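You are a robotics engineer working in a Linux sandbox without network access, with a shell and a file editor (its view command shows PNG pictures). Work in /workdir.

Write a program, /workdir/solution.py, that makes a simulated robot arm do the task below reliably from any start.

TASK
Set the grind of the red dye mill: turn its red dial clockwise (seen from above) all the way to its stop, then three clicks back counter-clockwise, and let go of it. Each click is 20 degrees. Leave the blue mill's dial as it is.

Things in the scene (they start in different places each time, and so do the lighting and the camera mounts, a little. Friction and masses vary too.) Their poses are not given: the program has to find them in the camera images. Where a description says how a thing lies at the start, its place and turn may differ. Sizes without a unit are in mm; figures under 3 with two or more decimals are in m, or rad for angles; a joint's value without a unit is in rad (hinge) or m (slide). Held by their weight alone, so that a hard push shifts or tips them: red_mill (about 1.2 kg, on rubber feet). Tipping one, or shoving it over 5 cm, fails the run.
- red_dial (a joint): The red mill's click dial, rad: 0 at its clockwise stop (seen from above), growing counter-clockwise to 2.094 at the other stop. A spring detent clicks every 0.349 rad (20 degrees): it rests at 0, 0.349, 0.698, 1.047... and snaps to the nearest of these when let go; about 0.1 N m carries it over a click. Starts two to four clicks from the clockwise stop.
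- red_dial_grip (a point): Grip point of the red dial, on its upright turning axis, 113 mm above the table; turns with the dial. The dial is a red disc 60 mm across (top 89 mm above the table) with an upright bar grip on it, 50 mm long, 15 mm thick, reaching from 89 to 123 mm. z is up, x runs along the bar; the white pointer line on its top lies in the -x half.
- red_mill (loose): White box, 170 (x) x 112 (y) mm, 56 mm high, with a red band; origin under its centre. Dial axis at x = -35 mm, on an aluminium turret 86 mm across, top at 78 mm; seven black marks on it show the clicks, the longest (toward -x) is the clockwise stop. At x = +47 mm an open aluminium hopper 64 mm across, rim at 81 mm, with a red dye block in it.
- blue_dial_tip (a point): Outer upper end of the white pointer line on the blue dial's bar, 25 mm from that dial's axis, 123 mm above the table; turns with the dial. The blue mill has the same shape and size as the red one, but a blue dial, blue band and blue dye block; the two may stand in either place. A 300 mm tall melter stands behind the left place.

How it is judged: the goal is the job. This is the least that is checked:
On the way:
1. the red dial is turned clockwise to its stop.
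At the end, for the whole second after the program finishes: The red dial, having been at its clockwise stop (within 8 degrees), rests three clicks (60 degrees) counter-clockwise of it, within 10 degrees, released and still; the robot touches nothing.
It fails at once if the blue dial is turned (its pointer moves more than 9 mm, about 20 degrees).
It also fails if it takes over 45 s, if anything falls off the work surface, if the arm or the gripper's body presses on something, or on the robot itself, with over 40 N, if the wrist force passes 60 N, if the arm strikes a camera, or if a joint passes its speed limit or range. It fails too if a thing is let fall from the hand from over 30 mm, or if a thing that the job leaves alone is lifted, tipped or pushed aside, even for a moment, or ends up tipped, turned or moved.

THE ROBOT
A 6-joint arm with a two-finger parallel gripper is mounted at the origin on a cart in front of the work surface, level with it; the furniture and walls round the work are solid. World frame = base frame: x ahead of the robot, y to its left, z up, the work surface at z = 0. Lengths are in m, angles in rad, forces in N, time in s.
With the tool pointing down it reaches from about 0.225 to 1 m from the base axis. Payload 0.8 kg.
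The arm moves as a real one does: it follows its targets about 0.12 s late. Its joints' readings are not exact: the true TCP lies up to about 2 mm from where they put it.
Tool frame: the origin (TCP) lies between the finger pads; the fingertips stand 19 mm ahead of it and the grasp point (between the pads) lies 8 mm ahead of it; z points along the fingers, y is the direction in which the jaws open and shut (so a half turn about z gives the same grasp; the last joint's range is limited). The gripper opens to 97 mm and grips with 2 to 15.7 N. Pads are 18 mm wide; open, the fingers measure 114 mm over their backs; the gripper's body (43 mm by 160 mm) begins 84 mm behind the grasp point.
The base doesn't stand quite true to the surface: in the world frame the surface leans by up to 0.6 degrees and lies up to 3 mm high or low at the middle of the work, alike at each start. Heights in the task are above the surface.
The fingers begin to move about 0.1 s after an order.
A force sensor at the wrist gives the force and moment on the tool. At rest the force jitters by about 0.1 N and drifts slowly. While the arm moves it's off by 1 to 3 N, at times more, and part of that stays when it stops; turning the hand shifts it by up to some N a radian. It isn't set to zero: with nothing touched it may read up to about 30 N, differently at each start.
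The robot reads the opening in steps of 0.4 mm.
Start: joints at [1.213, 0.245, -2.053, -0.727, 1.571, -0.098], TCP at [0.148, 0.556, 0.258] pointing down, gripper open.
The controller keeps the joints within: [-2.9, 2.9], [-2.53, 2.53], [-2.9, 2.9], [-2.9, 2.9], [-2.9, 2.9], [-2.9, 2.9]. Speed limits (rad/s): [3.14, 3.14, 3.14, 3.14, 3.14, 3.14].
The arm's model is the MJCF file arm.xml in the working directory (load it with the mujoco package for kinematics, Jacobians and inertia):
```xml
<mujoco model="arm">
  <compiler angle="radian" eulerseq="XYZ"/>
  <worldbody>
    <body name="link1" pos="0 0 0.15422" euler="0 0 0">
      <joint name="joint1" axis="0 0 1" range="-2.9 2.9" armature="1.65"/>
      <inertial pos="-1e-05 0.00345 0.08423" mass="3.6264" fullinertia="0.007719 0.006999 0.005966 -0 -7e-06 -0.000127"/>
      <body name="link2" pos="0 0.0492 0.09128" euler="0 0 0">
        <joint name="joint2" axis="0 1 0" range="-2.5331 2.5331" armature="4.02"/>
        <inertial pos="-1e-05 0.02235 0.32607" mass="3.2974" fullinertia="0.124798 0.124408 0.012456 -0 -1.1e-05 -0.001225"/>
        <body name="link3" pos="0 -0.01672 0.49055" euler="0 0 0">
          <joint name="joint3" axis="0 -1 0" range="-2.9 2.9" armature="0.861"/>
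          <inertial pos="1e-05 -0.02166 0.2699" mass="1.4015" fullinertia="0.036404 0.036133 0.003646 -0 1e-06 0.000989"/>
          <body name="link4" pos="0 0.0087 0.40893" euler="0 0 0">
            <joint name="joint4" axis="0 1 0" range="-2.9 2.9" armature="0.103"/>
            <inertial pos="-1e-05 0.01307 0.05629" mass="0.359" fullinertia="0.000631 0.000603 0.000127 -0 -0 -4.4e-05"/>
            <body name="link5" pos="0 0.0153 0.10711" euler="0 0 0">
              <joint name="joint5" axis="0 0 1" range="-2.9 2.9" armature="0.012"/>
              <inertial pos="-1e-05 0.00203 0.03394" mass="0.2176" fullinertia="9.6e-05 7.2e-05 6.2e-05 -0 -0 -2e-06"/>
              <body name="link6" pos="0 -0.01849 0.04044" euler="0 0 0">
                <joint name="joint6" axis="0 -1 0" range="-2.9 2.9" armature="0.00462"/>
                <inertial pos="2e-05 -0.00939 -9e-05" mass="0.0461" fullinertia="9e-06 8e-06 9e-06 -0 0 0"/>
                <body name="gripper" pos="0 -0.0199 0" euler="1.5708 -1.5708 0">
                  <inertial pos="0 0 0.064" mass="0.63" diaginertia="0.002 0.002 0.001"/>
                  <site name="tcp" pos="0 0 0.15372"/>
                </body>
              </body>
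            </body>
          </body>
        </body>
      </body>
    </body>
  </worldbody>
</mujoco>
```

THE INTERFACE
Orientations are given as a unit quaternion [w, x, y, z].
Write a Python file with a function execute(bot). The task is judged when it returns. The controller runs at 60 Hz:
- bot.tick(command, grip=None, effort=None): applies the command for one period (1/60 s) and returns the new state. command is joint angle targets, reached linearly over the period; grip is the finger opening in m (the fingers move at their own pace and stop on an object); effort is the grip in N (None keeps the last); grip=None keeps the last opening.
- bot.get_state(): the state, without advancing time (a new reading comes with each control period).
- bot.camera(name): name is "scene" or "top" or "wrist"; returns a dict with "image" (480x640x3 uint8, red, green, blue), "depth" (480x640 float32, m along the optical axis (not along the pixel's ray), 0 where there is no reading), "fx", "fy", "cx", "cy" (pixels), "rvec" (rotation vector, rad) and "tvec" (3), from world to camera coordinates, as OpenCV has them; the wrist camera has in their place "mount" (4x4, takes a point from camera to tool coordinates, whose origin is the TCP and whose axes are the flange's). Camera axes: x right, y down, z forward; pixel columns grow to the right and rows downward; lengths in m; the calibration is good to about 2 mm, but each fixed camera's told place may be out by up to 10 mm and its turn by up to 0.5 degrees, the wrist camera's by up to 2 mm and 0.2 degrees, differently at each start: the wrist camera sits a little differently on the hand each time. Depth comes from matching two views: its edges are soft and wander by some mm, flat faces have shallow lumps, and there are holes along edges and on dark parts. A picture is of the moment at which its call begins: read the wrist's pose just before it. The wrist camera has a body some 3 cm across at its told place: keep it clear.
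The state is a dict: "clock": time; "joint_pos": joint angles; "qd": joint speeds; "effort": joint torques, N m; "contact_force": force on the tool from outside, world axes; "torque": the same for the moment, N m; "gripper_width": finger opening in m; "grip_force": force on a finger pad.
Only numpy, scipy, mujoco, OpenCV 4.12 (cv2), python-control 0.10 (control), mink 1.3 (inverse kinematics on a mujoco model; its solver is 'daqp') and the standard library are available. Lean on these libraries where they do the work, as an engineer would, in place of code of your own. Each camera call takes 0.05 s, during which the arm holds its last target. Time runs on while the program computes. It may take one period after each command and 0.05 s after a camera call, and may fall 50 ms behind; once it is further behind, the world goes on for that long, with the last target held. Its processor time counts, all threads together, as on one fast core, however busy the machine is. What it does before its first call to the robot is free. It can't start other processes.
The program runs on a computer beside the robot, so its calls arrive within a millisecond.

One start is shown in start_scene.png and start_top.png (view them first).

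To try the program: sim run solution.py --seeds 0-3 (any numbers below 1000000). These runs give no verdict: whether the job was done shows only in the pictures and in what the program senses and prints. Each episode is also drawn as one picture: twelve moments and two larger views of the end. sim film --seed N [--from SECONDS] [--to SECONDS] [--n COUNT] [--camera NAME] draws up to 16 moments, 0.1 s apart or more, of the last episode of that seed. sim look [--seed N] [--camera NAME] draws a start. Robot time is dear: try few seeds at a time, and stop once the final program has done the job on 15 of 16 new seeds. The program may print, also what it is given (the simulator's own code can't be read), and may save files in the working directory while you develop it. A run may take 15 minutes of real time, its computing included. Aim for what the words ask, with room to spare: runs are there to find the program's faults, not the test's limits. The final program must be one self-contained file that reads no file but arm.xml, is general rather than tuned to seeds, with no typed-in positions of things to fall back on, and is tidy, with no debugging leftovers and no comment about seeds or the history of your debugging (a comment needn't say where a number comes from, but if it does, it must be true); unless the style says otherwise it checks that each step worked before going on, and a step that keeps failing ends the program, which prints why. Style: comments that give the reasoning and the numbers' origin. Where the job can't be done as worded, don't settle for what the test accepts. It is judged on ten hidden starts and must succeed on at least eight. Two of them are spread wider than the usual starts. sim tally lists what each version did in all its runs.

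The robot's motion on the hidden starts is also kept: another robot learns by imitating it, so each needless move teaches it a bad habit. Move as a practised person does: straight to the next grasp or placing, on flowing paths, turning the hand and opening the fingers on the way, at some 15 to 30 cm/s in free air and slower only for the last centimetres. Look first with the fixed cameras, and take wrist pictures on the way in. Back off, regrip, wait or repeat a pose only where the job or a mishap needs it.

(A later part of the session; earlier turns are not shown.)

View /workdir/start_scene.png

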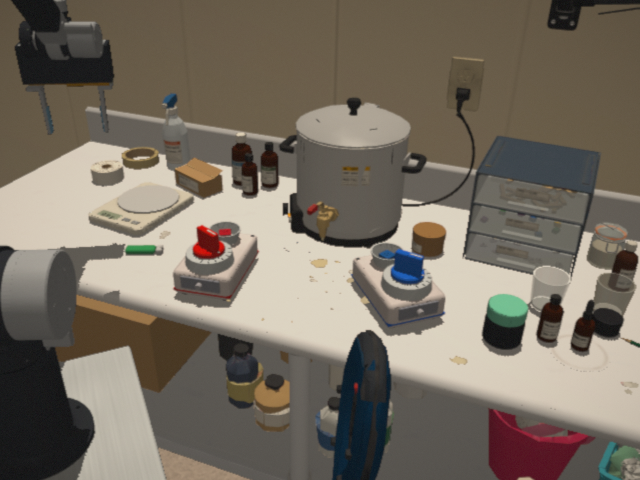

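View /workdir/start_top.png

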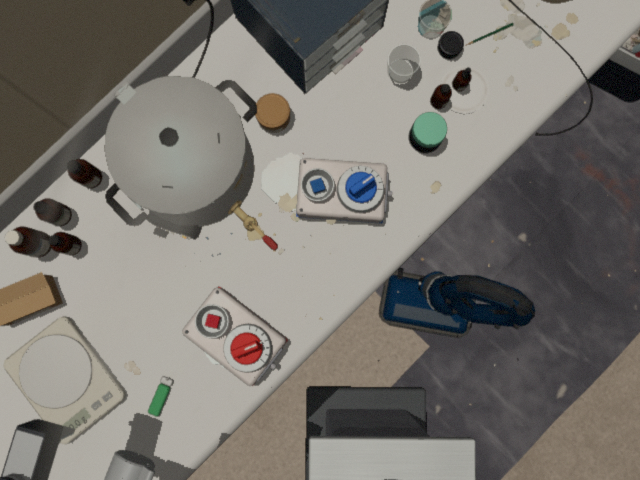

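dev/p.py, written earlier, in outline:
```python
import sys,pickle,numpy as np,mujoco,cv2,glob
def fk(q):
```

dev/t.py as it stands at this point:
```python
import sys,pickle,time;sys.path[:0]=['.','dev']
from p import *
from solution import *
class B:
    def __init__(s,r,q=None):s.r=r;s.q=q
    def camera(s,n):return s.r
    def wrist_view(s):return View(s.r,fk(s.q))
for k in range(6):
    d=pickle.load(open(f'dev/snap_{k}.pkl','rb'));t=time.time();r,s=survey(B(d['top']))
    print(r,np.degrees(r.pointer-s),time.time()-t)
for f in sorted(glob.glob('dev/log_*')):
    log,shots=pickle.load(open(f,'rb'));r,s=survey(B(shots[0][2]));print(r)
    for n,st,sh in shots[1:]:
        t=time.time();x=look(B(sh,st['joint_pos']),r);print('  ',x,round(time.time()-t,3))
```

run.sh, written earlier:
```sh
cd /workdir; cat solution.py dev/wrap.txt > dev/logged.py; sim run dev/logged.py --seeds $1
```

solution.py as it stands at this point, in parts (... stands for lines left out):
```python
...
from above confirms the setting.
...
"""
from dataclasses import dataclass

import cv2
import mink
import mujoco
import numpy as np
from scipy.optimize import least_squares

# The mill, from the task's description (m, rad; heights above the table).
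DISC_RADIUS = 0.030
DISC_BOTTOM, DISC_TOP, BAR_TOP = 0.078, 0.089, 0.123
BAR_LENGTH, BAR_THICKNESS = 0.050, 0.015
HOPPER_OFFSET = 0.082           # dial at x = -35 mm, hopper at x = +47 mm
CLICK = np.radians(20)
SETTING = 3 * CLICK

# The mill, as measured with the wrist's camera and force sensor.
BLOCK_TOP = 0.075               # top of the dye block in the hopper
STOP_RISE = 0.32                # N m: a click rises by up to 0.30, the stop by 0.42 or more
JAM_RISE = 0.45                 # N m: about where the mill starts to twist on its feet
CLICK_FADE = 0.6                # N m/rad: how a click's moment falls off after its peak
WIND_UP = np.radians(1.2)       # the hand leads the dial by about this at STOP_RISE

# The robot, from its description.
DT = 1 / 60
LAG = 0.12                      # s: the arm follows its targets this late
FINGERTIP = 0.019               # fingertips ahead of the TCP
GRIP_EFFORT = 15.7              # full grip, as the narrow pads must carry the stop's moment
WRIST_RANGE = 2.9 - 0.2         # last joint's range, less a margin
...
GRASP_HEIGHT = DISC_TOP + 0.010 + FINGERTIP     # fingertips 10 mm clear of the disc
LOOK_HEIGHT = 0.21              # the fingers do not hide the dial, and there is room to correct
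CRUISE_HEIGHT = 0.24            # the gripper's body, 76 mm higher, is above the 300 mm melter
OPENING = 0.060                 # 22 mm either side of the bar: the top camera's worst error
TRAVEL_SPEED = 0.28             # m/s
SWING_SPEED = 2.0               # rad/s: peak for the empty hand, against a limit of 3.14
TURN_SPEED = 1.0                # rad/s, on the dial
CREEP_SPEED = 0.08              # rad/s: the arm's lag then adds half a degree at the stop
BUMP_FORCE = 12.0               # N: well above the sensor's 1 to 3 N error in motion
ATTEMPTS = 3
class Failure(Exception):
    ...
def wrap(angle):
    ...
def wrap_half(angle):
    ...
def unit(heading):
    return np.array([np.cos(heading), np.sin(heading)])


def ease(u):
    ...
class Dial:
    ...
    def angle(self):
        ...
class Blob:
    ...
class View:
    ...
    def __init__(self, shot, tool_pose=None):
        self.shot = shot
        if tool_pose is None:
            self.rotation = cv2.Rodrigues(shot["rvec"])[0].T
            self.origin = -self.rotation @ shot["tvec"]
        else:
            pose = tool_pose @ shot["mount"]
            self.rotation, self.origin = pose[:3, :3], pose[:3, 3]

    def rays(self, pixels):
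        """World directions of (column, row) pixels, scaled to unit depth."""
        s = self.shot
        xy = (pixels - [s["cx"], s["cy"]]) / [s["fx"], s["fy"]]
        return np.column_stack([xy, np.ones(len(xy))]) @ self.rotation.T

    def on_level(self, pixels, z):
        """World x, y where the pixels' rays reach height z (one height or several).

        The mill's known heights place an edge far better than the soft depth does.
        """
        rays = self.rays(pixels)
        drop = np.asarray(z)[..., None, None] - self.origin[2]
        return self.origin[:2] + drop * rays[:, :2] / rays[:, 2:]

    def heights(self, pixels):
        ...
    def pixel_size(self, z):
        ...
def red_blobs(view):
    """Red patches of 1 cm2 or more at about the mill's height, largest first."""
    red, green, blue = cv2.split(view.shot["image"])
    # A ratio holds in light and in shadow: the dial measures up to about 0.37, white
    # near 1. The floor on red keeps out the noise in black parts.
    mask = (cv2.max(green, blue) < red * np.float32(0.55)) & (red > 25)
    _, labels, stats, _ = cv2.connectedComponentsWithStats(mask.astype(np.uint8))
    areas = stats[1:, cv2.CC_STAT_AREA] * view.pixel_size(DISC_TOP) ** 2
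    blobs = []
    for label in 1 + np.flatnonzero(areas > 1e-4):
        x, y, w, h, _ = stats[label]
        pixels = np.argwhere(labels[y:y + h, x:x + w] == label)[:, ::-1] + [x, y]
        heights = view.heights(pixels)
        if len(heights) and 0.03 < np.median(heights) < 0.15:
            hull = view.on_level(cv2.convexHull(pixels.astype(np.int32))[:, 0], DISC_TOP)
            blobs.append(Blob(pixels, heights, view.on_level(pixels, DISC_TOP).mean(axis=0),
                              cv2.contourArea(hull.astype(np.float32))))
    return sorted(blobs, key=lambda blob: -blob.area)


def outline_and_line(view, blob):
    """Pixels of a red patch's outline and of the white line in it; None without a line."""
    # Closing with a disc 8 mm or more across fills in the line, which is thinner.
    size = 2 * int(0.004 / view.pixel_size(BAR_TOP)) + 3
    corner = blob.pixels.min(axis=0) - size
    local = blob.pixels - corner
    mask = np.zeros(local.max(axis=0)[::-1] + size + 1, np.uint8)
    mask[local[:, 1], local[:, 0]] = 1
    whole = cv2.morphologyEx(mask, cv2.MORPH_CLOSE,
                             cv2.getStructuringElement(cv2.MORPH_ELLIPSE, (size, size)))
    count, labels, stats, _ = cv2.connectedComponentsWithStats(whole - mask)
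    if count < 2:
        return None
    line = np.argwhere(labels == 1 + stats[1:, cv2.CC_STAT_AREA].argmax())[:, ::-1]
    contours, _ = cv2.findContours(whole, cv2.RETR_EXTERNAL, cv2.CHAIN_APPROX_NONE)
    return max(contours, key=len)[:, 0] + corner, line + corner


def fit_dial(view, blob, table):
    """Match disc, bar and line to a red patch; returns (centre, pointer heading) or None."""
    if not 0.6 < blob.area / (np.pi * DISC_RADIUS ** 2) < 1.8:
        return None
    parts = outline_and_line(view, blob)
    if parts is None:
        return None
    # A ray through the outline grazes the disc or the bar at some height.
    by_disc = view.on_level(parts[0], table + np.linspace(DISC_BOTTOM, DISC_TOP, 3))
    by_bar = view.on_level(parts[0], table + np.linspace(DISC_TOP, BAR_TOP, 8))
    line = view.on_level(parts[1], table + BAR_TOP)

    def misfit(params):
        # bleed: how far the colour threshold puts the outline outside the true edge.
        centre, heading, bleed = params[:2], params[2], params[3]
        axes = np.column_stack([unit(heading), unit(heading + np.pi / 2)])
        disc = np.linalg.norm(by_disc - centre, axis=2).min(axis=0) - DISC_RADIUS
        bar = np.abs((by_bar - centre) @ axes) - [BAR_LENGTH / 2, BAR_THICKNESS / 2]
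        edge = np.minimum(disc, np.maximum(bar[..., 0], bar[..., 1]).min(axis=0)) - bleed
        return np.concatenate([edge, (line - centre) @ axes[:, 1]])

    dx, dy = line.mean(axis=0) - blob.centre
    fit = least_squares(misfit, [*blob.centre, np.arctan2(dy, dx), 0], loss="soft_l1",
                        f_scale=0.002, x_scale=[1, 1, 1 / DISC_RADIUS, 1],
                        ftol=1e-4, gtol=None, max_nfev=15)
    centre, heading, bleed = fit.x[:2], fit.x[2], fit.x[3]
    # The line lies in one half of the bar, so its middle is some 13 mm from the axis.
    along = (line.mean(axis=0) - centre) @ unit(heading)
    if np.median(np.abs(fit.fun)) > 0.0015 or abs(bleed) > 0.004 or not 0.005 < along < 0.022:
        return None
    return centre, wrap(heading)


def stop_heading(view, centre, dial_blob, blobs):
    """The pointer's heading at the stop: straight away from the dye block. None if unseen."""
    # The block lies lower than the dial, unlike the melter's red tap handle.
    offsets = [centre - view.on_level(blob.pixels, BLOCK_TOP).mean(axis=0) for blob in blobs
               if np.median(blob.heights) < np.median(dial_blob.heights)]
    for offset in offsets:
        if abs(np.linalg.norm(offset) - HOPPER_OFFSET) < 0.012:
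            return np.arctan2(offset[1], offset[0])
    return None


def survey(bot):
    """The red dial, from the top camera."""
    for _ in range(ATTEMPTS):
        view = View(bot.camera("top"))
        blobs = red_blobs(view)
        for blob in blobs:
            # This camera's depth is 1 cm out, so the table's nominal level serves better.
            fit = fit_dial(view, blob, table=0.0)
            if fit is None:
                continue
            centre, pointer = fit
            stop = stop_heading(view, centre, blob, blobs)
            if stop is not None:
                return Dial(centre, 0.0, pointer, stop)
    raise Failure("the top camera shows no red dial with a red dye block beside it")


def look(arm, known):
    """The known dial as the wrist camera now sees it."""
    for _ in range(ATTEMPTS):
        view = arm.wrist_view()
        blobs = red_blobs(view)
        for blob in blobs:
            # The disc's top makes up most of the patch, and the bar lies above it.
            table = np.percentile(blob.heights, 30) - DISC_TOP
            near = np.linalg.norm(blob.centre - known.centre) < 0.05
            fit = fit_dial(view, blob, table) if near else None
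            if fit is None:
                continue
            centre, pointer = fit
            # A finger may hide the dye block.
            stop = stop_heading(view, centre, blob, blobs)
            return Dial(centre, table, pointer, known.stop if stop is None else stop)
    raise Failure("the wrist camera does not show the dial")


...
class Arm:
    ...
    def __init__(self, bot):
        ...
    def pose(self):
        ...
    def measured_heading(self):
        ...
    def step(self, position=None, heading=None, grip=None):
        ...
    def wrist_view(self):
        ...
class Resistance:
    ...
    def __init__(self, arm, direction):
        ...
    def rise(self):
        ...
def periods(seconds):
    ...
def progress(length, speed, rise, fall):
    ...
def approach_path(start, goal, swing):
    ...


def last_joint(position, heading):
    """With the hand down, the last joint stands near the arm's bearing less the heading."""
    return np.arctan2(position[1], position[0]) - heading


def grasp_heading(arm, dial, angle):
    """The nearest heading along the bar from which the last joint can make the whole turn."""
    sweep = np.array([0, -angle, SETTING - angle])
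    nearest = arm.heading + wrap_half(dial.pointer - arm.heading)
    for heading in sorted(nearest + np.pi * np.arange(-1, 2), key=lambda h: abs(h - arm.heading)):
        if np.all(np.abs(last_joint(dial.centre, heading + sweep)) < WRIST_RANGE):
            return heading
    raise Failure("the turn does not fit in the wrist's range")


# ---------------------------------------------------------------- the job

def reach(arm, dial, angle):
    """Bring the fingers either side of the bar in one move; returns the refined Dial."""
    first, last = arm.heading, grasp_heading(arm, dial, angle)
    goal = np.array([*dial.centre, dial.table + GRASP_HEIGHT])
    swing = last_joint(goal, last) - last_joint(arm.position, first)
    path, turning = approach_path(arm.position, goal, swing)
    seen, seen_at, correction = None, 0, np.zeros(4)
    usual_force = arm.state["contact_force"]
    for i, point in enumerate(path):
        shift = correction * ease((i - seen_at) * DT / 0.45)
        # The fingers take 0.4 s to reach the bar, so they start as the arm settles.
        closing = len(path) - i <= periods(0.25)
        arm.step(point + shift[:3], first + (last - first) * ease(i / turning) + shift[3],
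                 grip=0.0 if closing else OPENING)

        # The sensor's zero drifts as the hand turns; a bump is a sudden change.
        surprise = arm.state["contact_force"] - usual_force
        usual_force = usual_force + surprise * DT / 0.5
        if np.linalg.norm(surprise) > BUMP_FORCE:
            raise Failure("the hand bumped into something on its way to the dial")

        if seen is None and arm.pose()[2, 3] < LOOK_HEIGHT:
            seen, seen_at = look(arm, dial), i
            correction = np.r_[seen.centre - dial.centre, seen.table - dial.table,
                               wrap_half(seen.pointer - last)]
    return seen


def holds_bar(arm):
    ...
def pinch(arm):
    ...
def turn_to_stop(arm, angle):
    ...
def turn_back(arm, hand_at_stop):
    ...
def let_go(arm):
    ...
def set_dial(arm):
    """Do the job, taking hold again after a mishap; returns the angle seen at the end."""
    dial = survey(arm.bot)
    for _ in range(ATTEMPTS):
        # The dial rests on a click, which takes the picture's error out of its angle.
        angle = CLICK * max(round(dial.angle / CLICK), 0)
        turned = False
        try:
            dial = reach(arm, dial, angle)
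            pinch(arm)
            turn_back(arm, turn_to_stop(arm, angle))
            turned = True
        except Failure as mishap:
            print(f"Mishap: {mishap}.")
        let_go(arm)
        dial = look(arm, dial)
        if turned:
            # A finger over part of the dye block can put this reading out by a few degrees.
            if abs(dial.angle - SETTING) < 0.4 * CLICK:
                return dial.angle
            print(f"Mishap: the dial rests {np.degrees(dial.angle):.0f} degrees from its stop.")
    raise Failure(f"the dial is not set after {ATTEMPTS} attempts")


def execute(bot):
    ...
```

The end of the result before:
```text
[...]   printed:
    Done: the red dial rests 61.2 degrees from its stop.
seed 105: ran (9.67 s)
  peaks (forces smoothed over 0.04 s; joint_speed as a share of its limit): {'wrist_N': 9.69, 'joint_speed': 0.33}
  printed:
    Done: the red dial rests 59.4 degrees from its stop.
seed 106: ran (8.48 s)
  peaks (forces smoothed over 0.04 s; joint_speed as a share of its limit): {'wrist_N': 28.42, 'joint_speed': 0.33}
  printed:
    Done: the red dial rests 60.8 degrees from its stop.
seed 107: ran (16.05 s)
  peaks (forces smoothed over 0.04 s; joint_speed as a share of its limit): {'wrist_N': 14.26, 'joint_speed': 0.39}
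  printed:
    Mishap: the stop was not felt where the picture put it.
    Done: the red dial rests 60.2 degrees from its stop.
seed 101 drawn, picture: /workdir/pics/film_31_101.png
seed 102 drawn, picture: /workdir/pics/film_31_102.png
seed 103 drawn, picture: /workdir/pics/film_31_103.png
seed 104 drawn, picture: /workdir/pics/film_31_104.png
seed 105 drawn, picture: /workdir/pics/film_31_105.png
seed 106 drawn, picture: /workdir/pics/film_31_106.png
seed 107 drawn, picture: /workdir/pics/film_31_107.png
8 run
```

```bash
cd /workdir; mv dev/log_* dev/old; sh dev/run.sh 100 ; mv dev/log_* dev/top100.pkl; sh dev/run.sh 102; sh dev/run.sh 107; python3 dev/p.py 2; python3 dev/m.py 2
cat > dev/d.py <<'E'
import sys,pickle;sys.path[:0]=['.','dev']
from solution import *
s=pickle.load(open('dev/top100.pkl','rb'))[1][0][2];v=View(s);B=red_blobs(v)
for b in B:
    f=fit_dial(v,b,0.);print(b.centre.round(3),b.area*1e6,np.median(b.heights),len(b.heights),f,f and stop_heading(v,f[0],b,B))
r,g,b=cv2.split(s['image']);m=((cv2.max(g,b)<r*.55)&(r>25)).astype('uint8')*255
cv2.imwrite('dev/o.png',cv2.resize(np.hstack([s['image'][...,::-1],cv2.merge([m]*3)]),None,fx=1.5,fy=1.5,interpolation=0))
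E
python3 dev/d.py
```

View /workdir/dev/plot.png

View /workdir/dev/o.png

View /workdir/dev/shots.png

```text
seed 100: ran (1.45 s)
  peaks (forces smoothed over 0.04 s; joint_speed as a share of its limit): {'wrist_N': 0.01, 'joint_speed': 0.0}
  printed:
    Stopped: the top camera shows no red dial with a red dye block beside it.
    dev/log_1799226145501461299.pkl
1 run
seed 102: ran (16.77 s)
  peaks (forces smoothed over 0.04 s; joint_speed as a share of its limit): {'wrist_N': 9.2, 'joint_speed': 0.52}
  printed:
    Mishap: the stop was not felt where the picture put it.
    Done: the red dial rests 64.1 degrees from its stop.
    dev/log_1799226173460887935.pkl
seed 102 drawn, picture: /workdir/pics/film_33_102.png
1 run
seed 107: ran (16.05 s)
  peaks (forces smoothed over 0.04 s; joint_speed as a share of its limit): {'wrist_N': 14.26, 'joint_speed': 0.39}
  printed:
    Mishap: the stop was not felt where the picture put it.
    Done: the red dial rests 60.2 degrees from its stop.
    dev/log_1799226205503336510.pkl
seed 107 drawn, picture: /workdir/pics/film_34_107.png
1 run
[ 0.605 -0.009] 2348.4011150472147 0.0802626601483033 456 None None
[0.668 0.036] 385.7669727940771 0.06192186089328755 116 None None
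Traceback (most recent call last):
  File "/workdir/dev/m.py", line 9, in <module>
    log,shots=pickle.load(open(f,'rb'));r=survey(B(shots[0][2]));stop=r.stop;o=[]
                                          ~~~~~~^^^^^^^^^^^^^^^^
  File "/workdir/solution.py", line 232, in survey
    raise Failure("the top camera shows no red dial with a red dye block beside it")
solution.Failure: the top camera shows no red dial with a red dye block beside it
```

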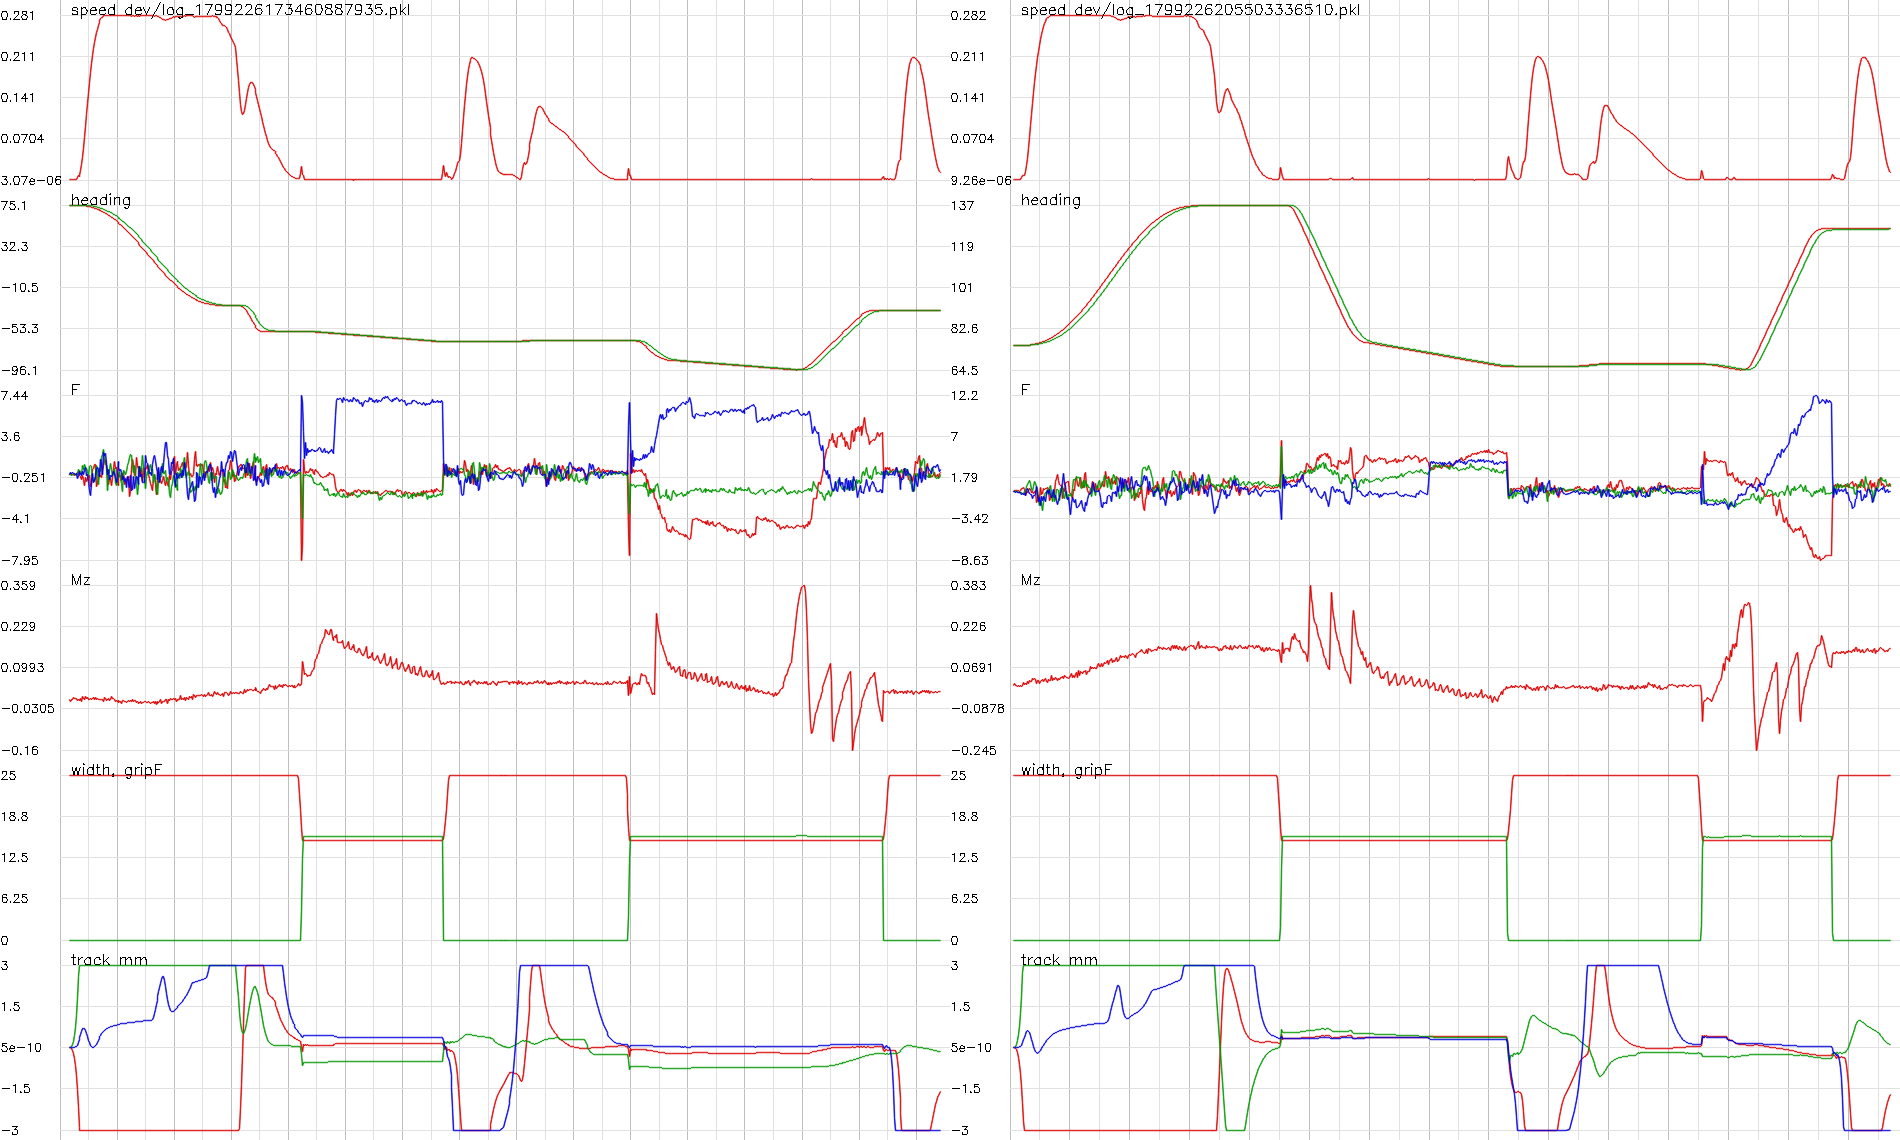

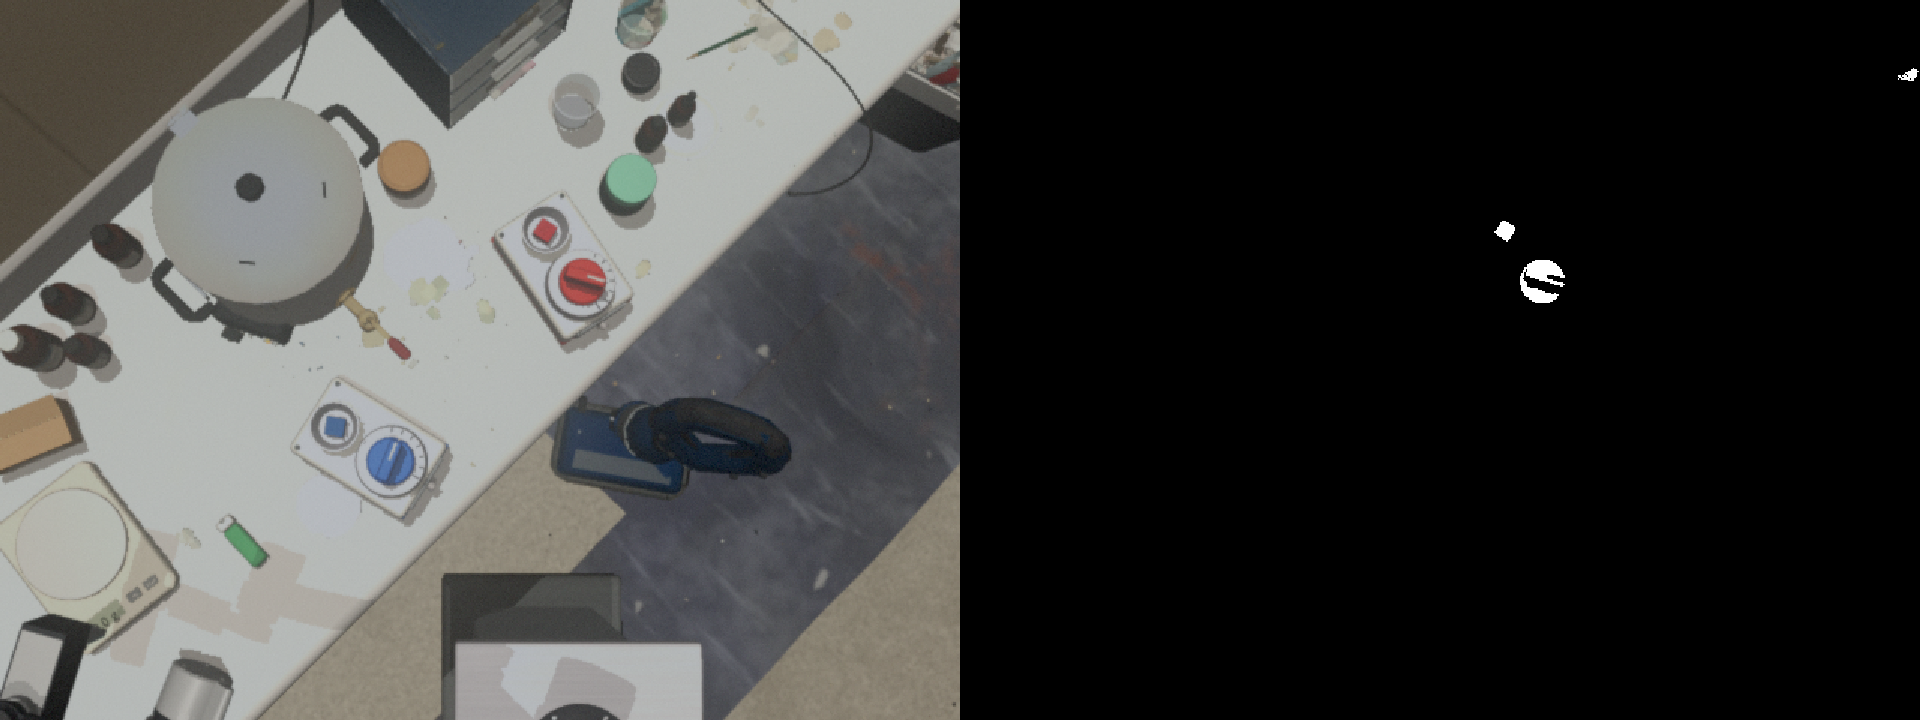

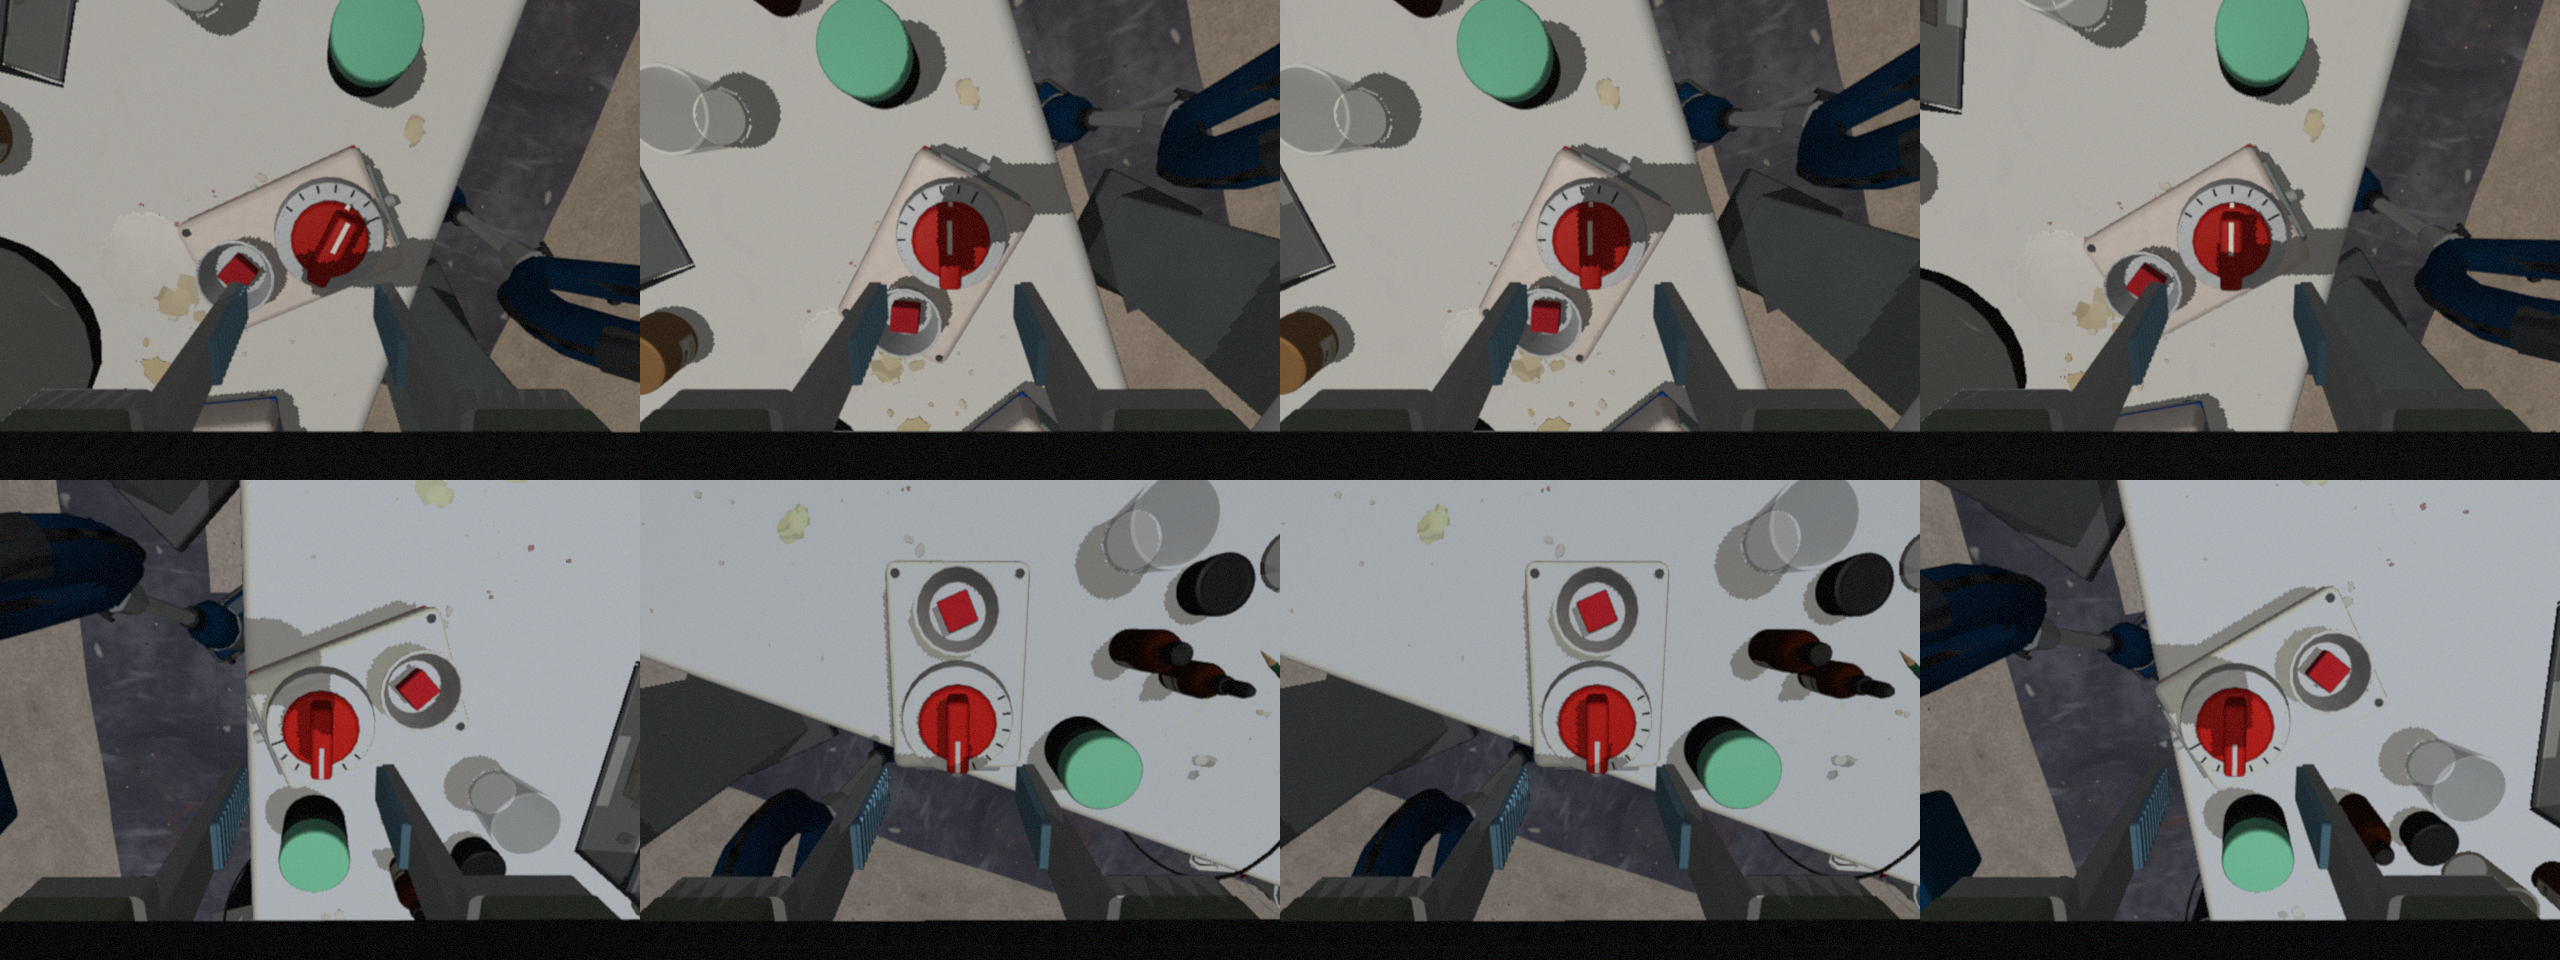

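```bash
cd /workdir; for s in $(seq 200 247) 100; do sim look --seed $s --camera top; done | tail -3; ls pics | tail -5
python3 - <<'E'
import pickle,glob,numpy as np,cv2
for f in ['dev/top100.pkl']+sorted(glob.glob('dev/log_*'))+sorted(glob.glob('dev/old/log_*'))[:6]:
    for n,st,s in pickle.load(open(f,'rb'))[1][:2]:
        print(f[-9:],n,np.percentile(s['image'].reshape(-1,3),[.1,.5,2],axis=0).tolist())
s=pickle.load(open('dev/top100.pkl','rb'))[1][0][2]['image']
print(s[176:200,392].tolist())
E
```

```text
picture: /workdir/pics/look_47.png
picture: /workdir/pics/look_48.png
picture: /workdir/pics/look_49.png
look_5.png
look_6.png
look_7.png
look_8.png
look_9.png
op100.pkl top [[15.0, 23.0, 27.0], [24.0, 30.0, 35.0], [42.0, 44.0, 47.0]]
op100.pkl top [[15.0, 23.0, 27.0], [24.0, 30.0, 35.0], [42.0, 45.0, 47.0]]
87935.pkl top [[11.0, 19.0, 16.0], [20.0, 26.0, 28.0], [33.0, 35.0, 39.0]]
87935.pkl top [[11.0, 19.0, 16.0], [20.0, 26.0, 28.0], [33.0, 35.0, 39.0]]
36510.pkl top [[0.0, 0.0, 0.0], [2.0, 5.0, 4.0], [12.0, 16.0, 20.0]]
36510.pkl wrist [[0.0, 0.0, 0.0], [0.0, 0.0, 0.0], [0.0, 2.0, 4.0]]
17333.pkl top [[1.0, 1.0, 1.0], [4.0, 9.0, 7.0], [16.0, 20.0, 23.0]]
17333.pkl wrist [[0.0, 0.0, 0.0], [2.0, 3.0, 4.0], [10.0, 10.0, 11.0]]
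12875.pkl top [[1.0, 3.0, 1.0], [5.0, 12.0, 10.0], [19.0, 25.0, 30.0]]
12875.pkl wrist [[0.0, 0.0, 0.0], [0.0, 0.0, 0.0], [2.0, 3.0, 4.0]]
32072.pkl top [[1.0, 2.0, 1.0], [5.0, 10.0, 9.0], [17.0, 21.0, 25.0]]
32072.pkl wrist [[0.0, 0.0, 0.0], [0.0, 0.0, 0.0], [5.0, 4.0, 4.0]]
37890.pkl top [[1.0, 1.0, 1.0], [4.0, 9.0, 7.0], [16.0, 20.0, 23.0]]
37890.pkl wrist [[0.0, 0.0, 0.0], [3.0, 3.0, 4.0], [10.0, 10.0, 11.0]]
18961.pkl top [[1.0, 0.0, 1.0], [3.0, 8.0, 7.0], [15.0, 21.0, 25.0]]
18961.pkl wrist [[0.0, 0.0, 0.0], [0.0, 0.0, 0.0], [2.0, 5.0, 7.0]]
55016.pkl top [[1.0, 0.0, 0.0], [4.0, 7.0, 6.0], [16.0, 21.0, 24.0]]
55016.pkl wrist [[0.0, 0.0, 0.0], [0.0, 0.0, 0.0], [5.0, 5.0, 5.0]]
[[179, 82, 79], [177, 78, 76], [177, 78, 75], [175, 78, 76], [166, 74, 71], [170, 79, 75], [174, 95, 90], [172, 139, 132], [170, 161, 154], [161, 107, 104], [170, 79, 73], [155, 73, 72], [120, 69, 68], [83, 65, 65], [87, 66, 65], [93, 63, 63], [114, 69, 68], [122, 70, 68], [126, 70, 70], [138, 69, 65], [176, 80, 77], [176, 78, 73], [176, 78, 74], [175, 78, 75]]
```

```bash
cd /workdir; python3 - <<'E'
import cv2,numpy as np
O=[]
for i in range(1,50):
    im=cv2.imread(f'pics/look_{i}.png');f=im.astype(int);m=(f[...,2]-f[...,:2].max(2)>60)&(f[...,1]-f[...,0]<25)
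    k,l,s,c=cv2.connectedComponentsWithStats(m.astype('uint8'));u,v=c[1+s[1:,4].argmax()].astype(int)
    t=cv2.resize(im[v-30:v+30,u-30:u+30],None,fx=4,fy=4,interpolation=0);cv2.putText(t,f'{i} {np.percentile(im[...,1],.5):.0f} {u},{v}',(2,14),0,.5,(0,0,0));O.append(t)
print(im.shape)
cv2.imwrite('dev/o.png',np.vstack([np.hstack(O[i:i+7]) for i in range(0,49,7)]))
E
```

View /workdir/dev/o.png

```text
(480, 640, 3)
```

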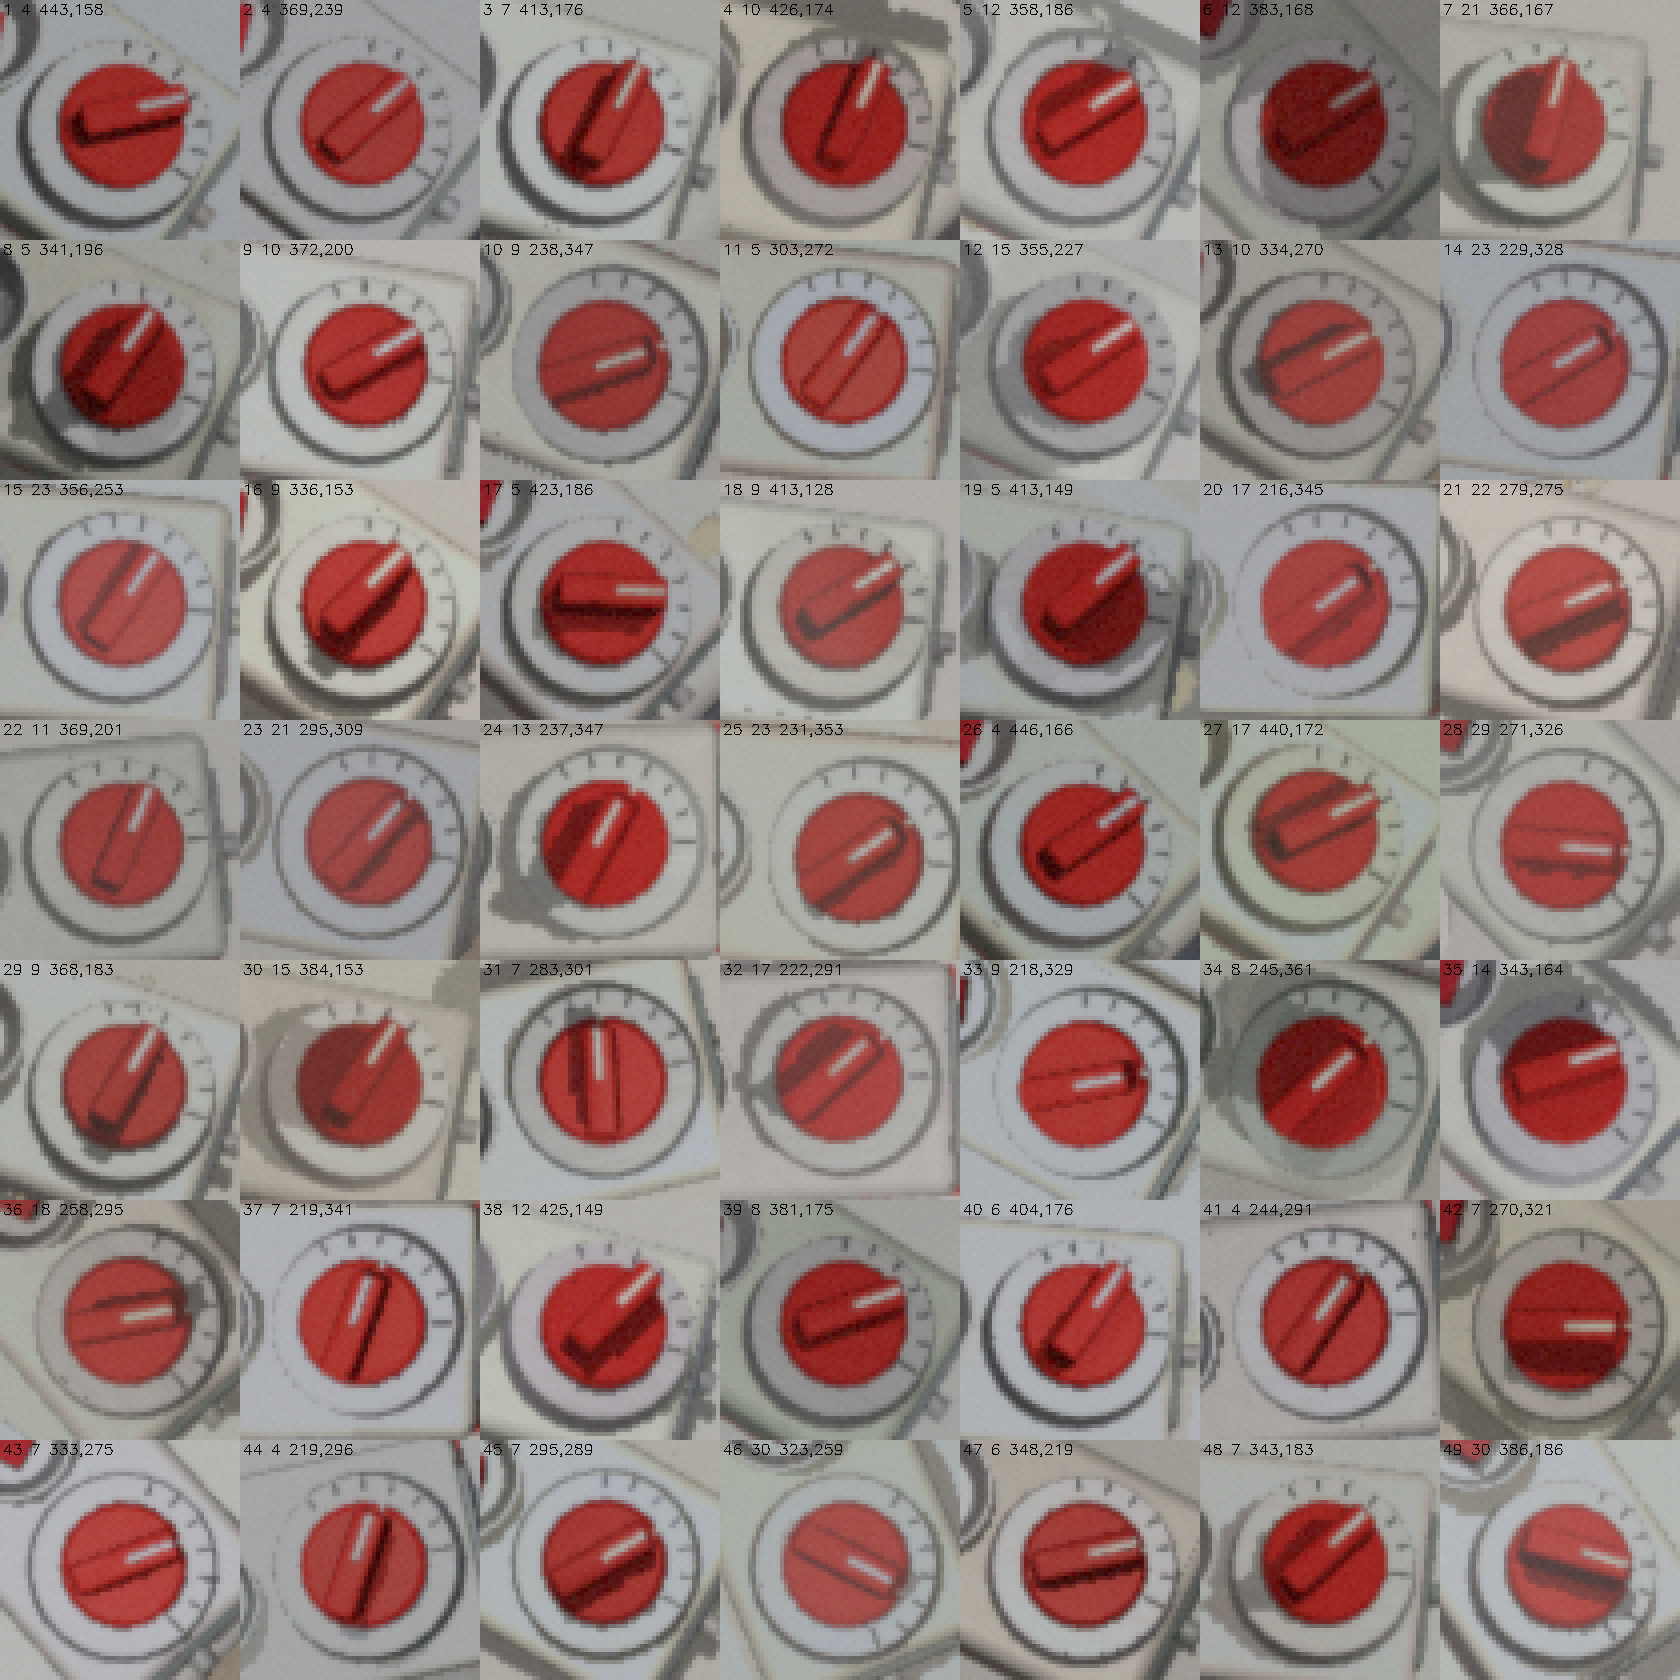

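```bash
cd /workdir; python3 - <<'E'
s=open('solution.py').read()
def r(x,y):
    global s
    assert x in s,x
    s=s.replace(x,y)
def between(a,b,new):
    global s
    s=s[:s.index(a)]+new+s[s.index(b):]
r('from scipy.optimize','from scipy.ndimage import map_coordinates\nfrom scipy.optimize')
r('DISC_BOTTOM, DISC_TOP, BAR_TOP =','TURRET_TOP, DISC_TOP, BAR_TOP =');r('DISC_BOTTOM','TURRET_TOP')
r('SETTING = 3 * CLICK','MARKS = CLICK * np.arange(7)    # the black marks on the turret, from the stop\nSETTING = 3 * CLICK')
r('STOP_RISE = 0.32 ','MARK_RADII = np.linspace(0.037, 0.040, 4)       # every mark spans these radii\nSTOP_RISE = 0.32 ')
r('''        self.shot = shot
''','''        self.shot = shot
        # Glare adds grey to the whole picture; the darkest pixels show how much.
        black = np.percentile(shot["image"][::4, ::4, 1], 0.5)
        self.red, self.green, self.blue = cv2.split(shot["image"].astype(np.float32) - float(black))
''')
r('''    def on_level(''','''    def project(self, points):
        """(column, row) of world points."""
        s = self.shot
        local = (points - self.origin) @ self.rotation
        return local[..., :2] / local[..., 2:] * [s["fx"], s["fy"]] + [s["cx"], s["cy"]]

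    def on_level(''')
between('    red, green, blue = cv2.split(view','    _, labels, stats, _ =','''    # Ratios hold in light and in shadow. Green over red measures below 0.65 on the dial,
    # even on a shaded side with a sheen, and above 0.8 on the white mill in warm light.
    # The floor keeps out noise in black parts, the last test orange and brown.
    excess = view.red - np.maximum(view.green, view.blue)
    mask = (excess > 0.3 * view.red) & (excess > 15) & (view.green - view.blue < 0.4 * excess)
''')
between('    count, labels, stats, _ = cv2.connectedComponentsWithStats(whole - mask)','def fit_dial','''    outline = max(cv2.findContours(whole, cv2.RETR_EXTERNAL, cv2.CHAIN_APPROX_NONE)[0], key=len)
    cv2.drawContours(whole, [outline], 0, 1, cv2.FILLED)

    # The line is pale, and also brighter in green than the dial, which a shaded side
    # with a sheen is not. The outermost pixels blend with the turret and are left out.
    rows, columns = np.nonzero(cv2.erode(whole, np.ones((3, 3), np.uint8)))
    inside = rows + corner[1], columns + corner[0]
    red, green = view.red[inside], view.green[inside]
    white = np.zeros_like(mask)
    white[rows, columns] = (green > 0.6 * red) & (green > np.median(green) + 10)
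    count, labels, stats, _ = cv2.connectedComponentsWithStats(white)
    if count < 2:
        return None
    line = np.argwhere(labels == 1 + stats[1:, cv2.CC_STAT_AREA].argmax())[:, ::-1]
    return outline[:, 0] + corner, line + corner


''')
r('def stop_heading(view, centre, dial_blob, blobs):\n    """The pointer\'s heading at the stop: straight away from the dye block. None if unseen."""',
  'def stop_by_block(view, centre, dial_blob, blobs):\n    """The stop\'s heading, roughly: straight away from the dye block. None if that is unseen."""')
r('stop_heading(','stop_by_block(')
r('def survey(','''def stop_by_marks(view, centre, table, rough):
    """Refine the stop's heading by sliding the pattern of marks under half a click each way."""
    def brightness(headings):
        xy = centre + MARK_RADII[:, None] * np.stack([np.cos(headings), np.sin(headings)], -1)[..., None, :]
        pixels = view.project(np.insert(xy, 2, table + TURRET_TOP, axis=-1))
        return map_coordinates(view.green, [pixels[..., 1], pixels[..., 0]], order=1).mean(axis=-1)

    trials = rough + np.linspace(-0.45, 0.45, 73) * CLICK
    marks = trials[:, None] + MARKS
    # A mark is darker than the turret on both sides of it, which a shadow's edge is not.
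    beside = np.minimum(brightness(marks - CLICK / 5), brightness(marks + CLICK / 5))
    contrast = np.clip(1 - brightness(marks) / np.maximum(beside, 20), 0, 1).mean(axis=1)
    return trials[contrast.argmax()] if contrast.max() > 0.15 else rough


def survey(''')
r('''            # A finger may hide the dye block.
            stop = stop_by_block(view, centre, blob, blobs)
            return Dial(centre, table, pointer, known.stop if stop is None else stop)
''','''            # A finger may hide some or all of the dye block.
            rough = stop_by_block(view, centre, blob, blobs)
            stop = stop_by_marks(view, centre, table, known.stop if rough is None else rough)
            return Dial(centre, table, pointer, stop)
''')
r('''        # The dial rests on a click, which takes the picture's error out of its angle.
        angle = CLICK * max(round(dial.angle / CLICK), 0)
''','')
r('reach(arm, dial, angle)','reach(arm, dial)');r('grasp_heading(arm, dial, angle)','grasp_heading(arm, dial)')
r('np.array([0, -angle, SETTING - angle])','np.array([0, -dial.angle, SETTING - dial.angle])')
r('turn_back(arm, turn_to_stop(arm, angle))','turn_back(arm, turn_to_stop(arm, dial.angle))')
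r('''            # A finger over part of the dye block can put this reading out by a few degrees.
            if abs(dial.angle - SETTING) < 0.4 * CLICK:''','''            if abs(dial.angle - SETTING) < CLICK / 3:''')
r('''        xy = centre + MARK_RADII[:, None] * np.stack([np.cos(headings), np.sin(headings)], -1)[..., None, :]
''','''        xy = centre + MARK_RADII[:, None] * unit(headings)[..., None, :]
''')
r('return np.array([np.cos(heading), np.sin(heading)])','return np.stack([np.cos(heading), np.sin(heading)], axis=-1)')
open('solution.py','w').write(s)
E
cat > dev/t.py <<'E'
import sys,pickle,time;sys.path[:0]=['.','dev']
from p import *
from solution import *
import solution as S
class B:
    def __init__(s,r,q=None):s.r=r;s.q=q
    def camera(s,n):return s.r
    def wrist_view(s):return View(s.r,fk(s.q))
def tr(f):
    try:return f()
    except Failure:return None
A=lambda d:'%.1f'%np.degrees(d.angle) if d else 'NONE'
base=pickle.load(open('dev/snap_1.pkl','rb'))['top'];o=[]
for i in range(1,50):
    s=dict(base);s['image']=cv2.imread(f'pics/look_{i}.png')[...,::-1].copy();v=View(s)
    px=np.mgrid[:480,:640][::-1].reshape(2,-1).T;rz=v.rays(px)[:,2].reshape(480,640);s['depth']=((.09-v.origin[2])/rz).astype('f')
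    for b in red_blobs(View(s)):
        if b.area<9e-4: s['depth'][b.pixels[:,1],b.pixels[:,0]]+=.025
    o.append(f'{i}:'+A(tr(lambda:survey(B(s)))))
print(*o)
hz=lambda s,g,a:{**s,'image':np.clip(s['image']*g+a,0,255).astype('uint8')}
for f in ['dev/top100.pkl']+sorted(glob.glob('dev/log_*'))+sorted(glob.glob('dev/old/log_*'))[2:]:
    log,shots=pickle.load(open(f,'rb'));r=survey(B(shots[0][2]));o=[A(r),'|']
    for n,st,sh in shots[1:]:
        if n!='wrist':continue
        t=time.time();x=tr(lambda:look(B(sh,st['joint_pos']),r));t=time.time()-t
        o+=[A(x),'(%s %s %dms)'%(*[A(tr(lambda:look(B(hz(sh,*k),st['joint_pos']),r))) for k in((.6,0),(.8,45))],t*1e3)]
    print(f[-9:-4],*o)
E
python3 dev/t.py
```

```text
1:51.9 2:80.6 3:77.1 4:78.5 5:62.2 6:81.9 7:75.8 8:83.7 9:39.6 10:46.6 11:60.5 12:62.4 13:63.7 14:42.5 15:61.0 16:78.8 17:40.3 18:38.8 19:53.7 20:38.7 21:42.4 22:56.2 23:61.7 24:63.9 25:45.6 26:83.1 27:61.9 28:44.5 29:83.2 30:68.1 31:79.3 32:41.9 33:44.7 34:62.6 35:63.3 36:64.3 37:71.1 38:61.9 39:55.2 40:60.2 41:50.4 42:45.7 43:73.6 44:58.2 45:64.7 46:45.5 47:44.0 48:50.9 49:45.5
op100 41.2 |
87935 39.3 | 39.9 (39.6 39.9 14ms) 29.0 (29.2 29.1 12ms) 29.3 (29.2 29.3 14ms) 60.9 (60.7 60.9 12ms)
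36510 69.0 | 70.0 (70.0 70.0 13ms) 1.4 (1.4 1.4 13ms) 1.8 (1.8 1.7 16ms) 60.7 (60.6 60.6 16ms)
32072 41.1 | 41.3 (41.4 41.4 13ms) 60.8 (60.9 60.7 13ms)
37890 40.6 | 40.7 (40.8 40.9 17ms) 60.4 (60.3 60.5 14ms)
18961 59.0 | 59.9 (59.8 59.8 15ms) 60.2 (60.1 60.1 23ms)
55016 60.0 | 59.7 (59.7 59.8 12ms) 1.3 (1.5 1.5 13ms) 0.9 (1.0 0.9 14ms) 60.1 (59.9 60.2 13ms)
56277 40.6 | 40.7 (40.8 40.9 15ms) 60.5 (60.4 60.4 11ms)
76732 60.0 | 59.7 (59.7 59.8 11ms) 59.6 (59.6 59.7 12ms)
55313 79.7 | 79.4 (79.4 79.4 11ms) 0.5 (0.5 0.6 13ms) 0.4 (0.5 0.4 12ms) 59.7 (59.8 59.7 14ms)
08471 40.8 | 40.4 (40.5 40.7 12ms) 1.3 (1.6 1.3 13ms) 1.4 (1.4 1.5 13ms) 60.9 (60.8 60.8 12ms)
13787 79.7 | 79.4 (79.4 79.4 12ms) 59.7 (59.8 59.8 11ms)
62231 40.8 | 40.4 (40.5 40.7 11ms) 60.3 (60.3 60.3 11ms)
94108 60.2 | 59.6 (59.6 59.6 13ms) 60.2 (60.0 60.3 12ms)
38320 59.1 | 59.8 (59.9 59.8 12ms) 60.2 (60.2 60.3 12ms)
60201 79.7 | 79.7 (79.4 79.6 12ms) 59.7 (59.5 59.5 12ms)
09283 40.8 | 40.5 (40.3 40.5 17ms) 60.4 (60.5 60.3 12ms)
```

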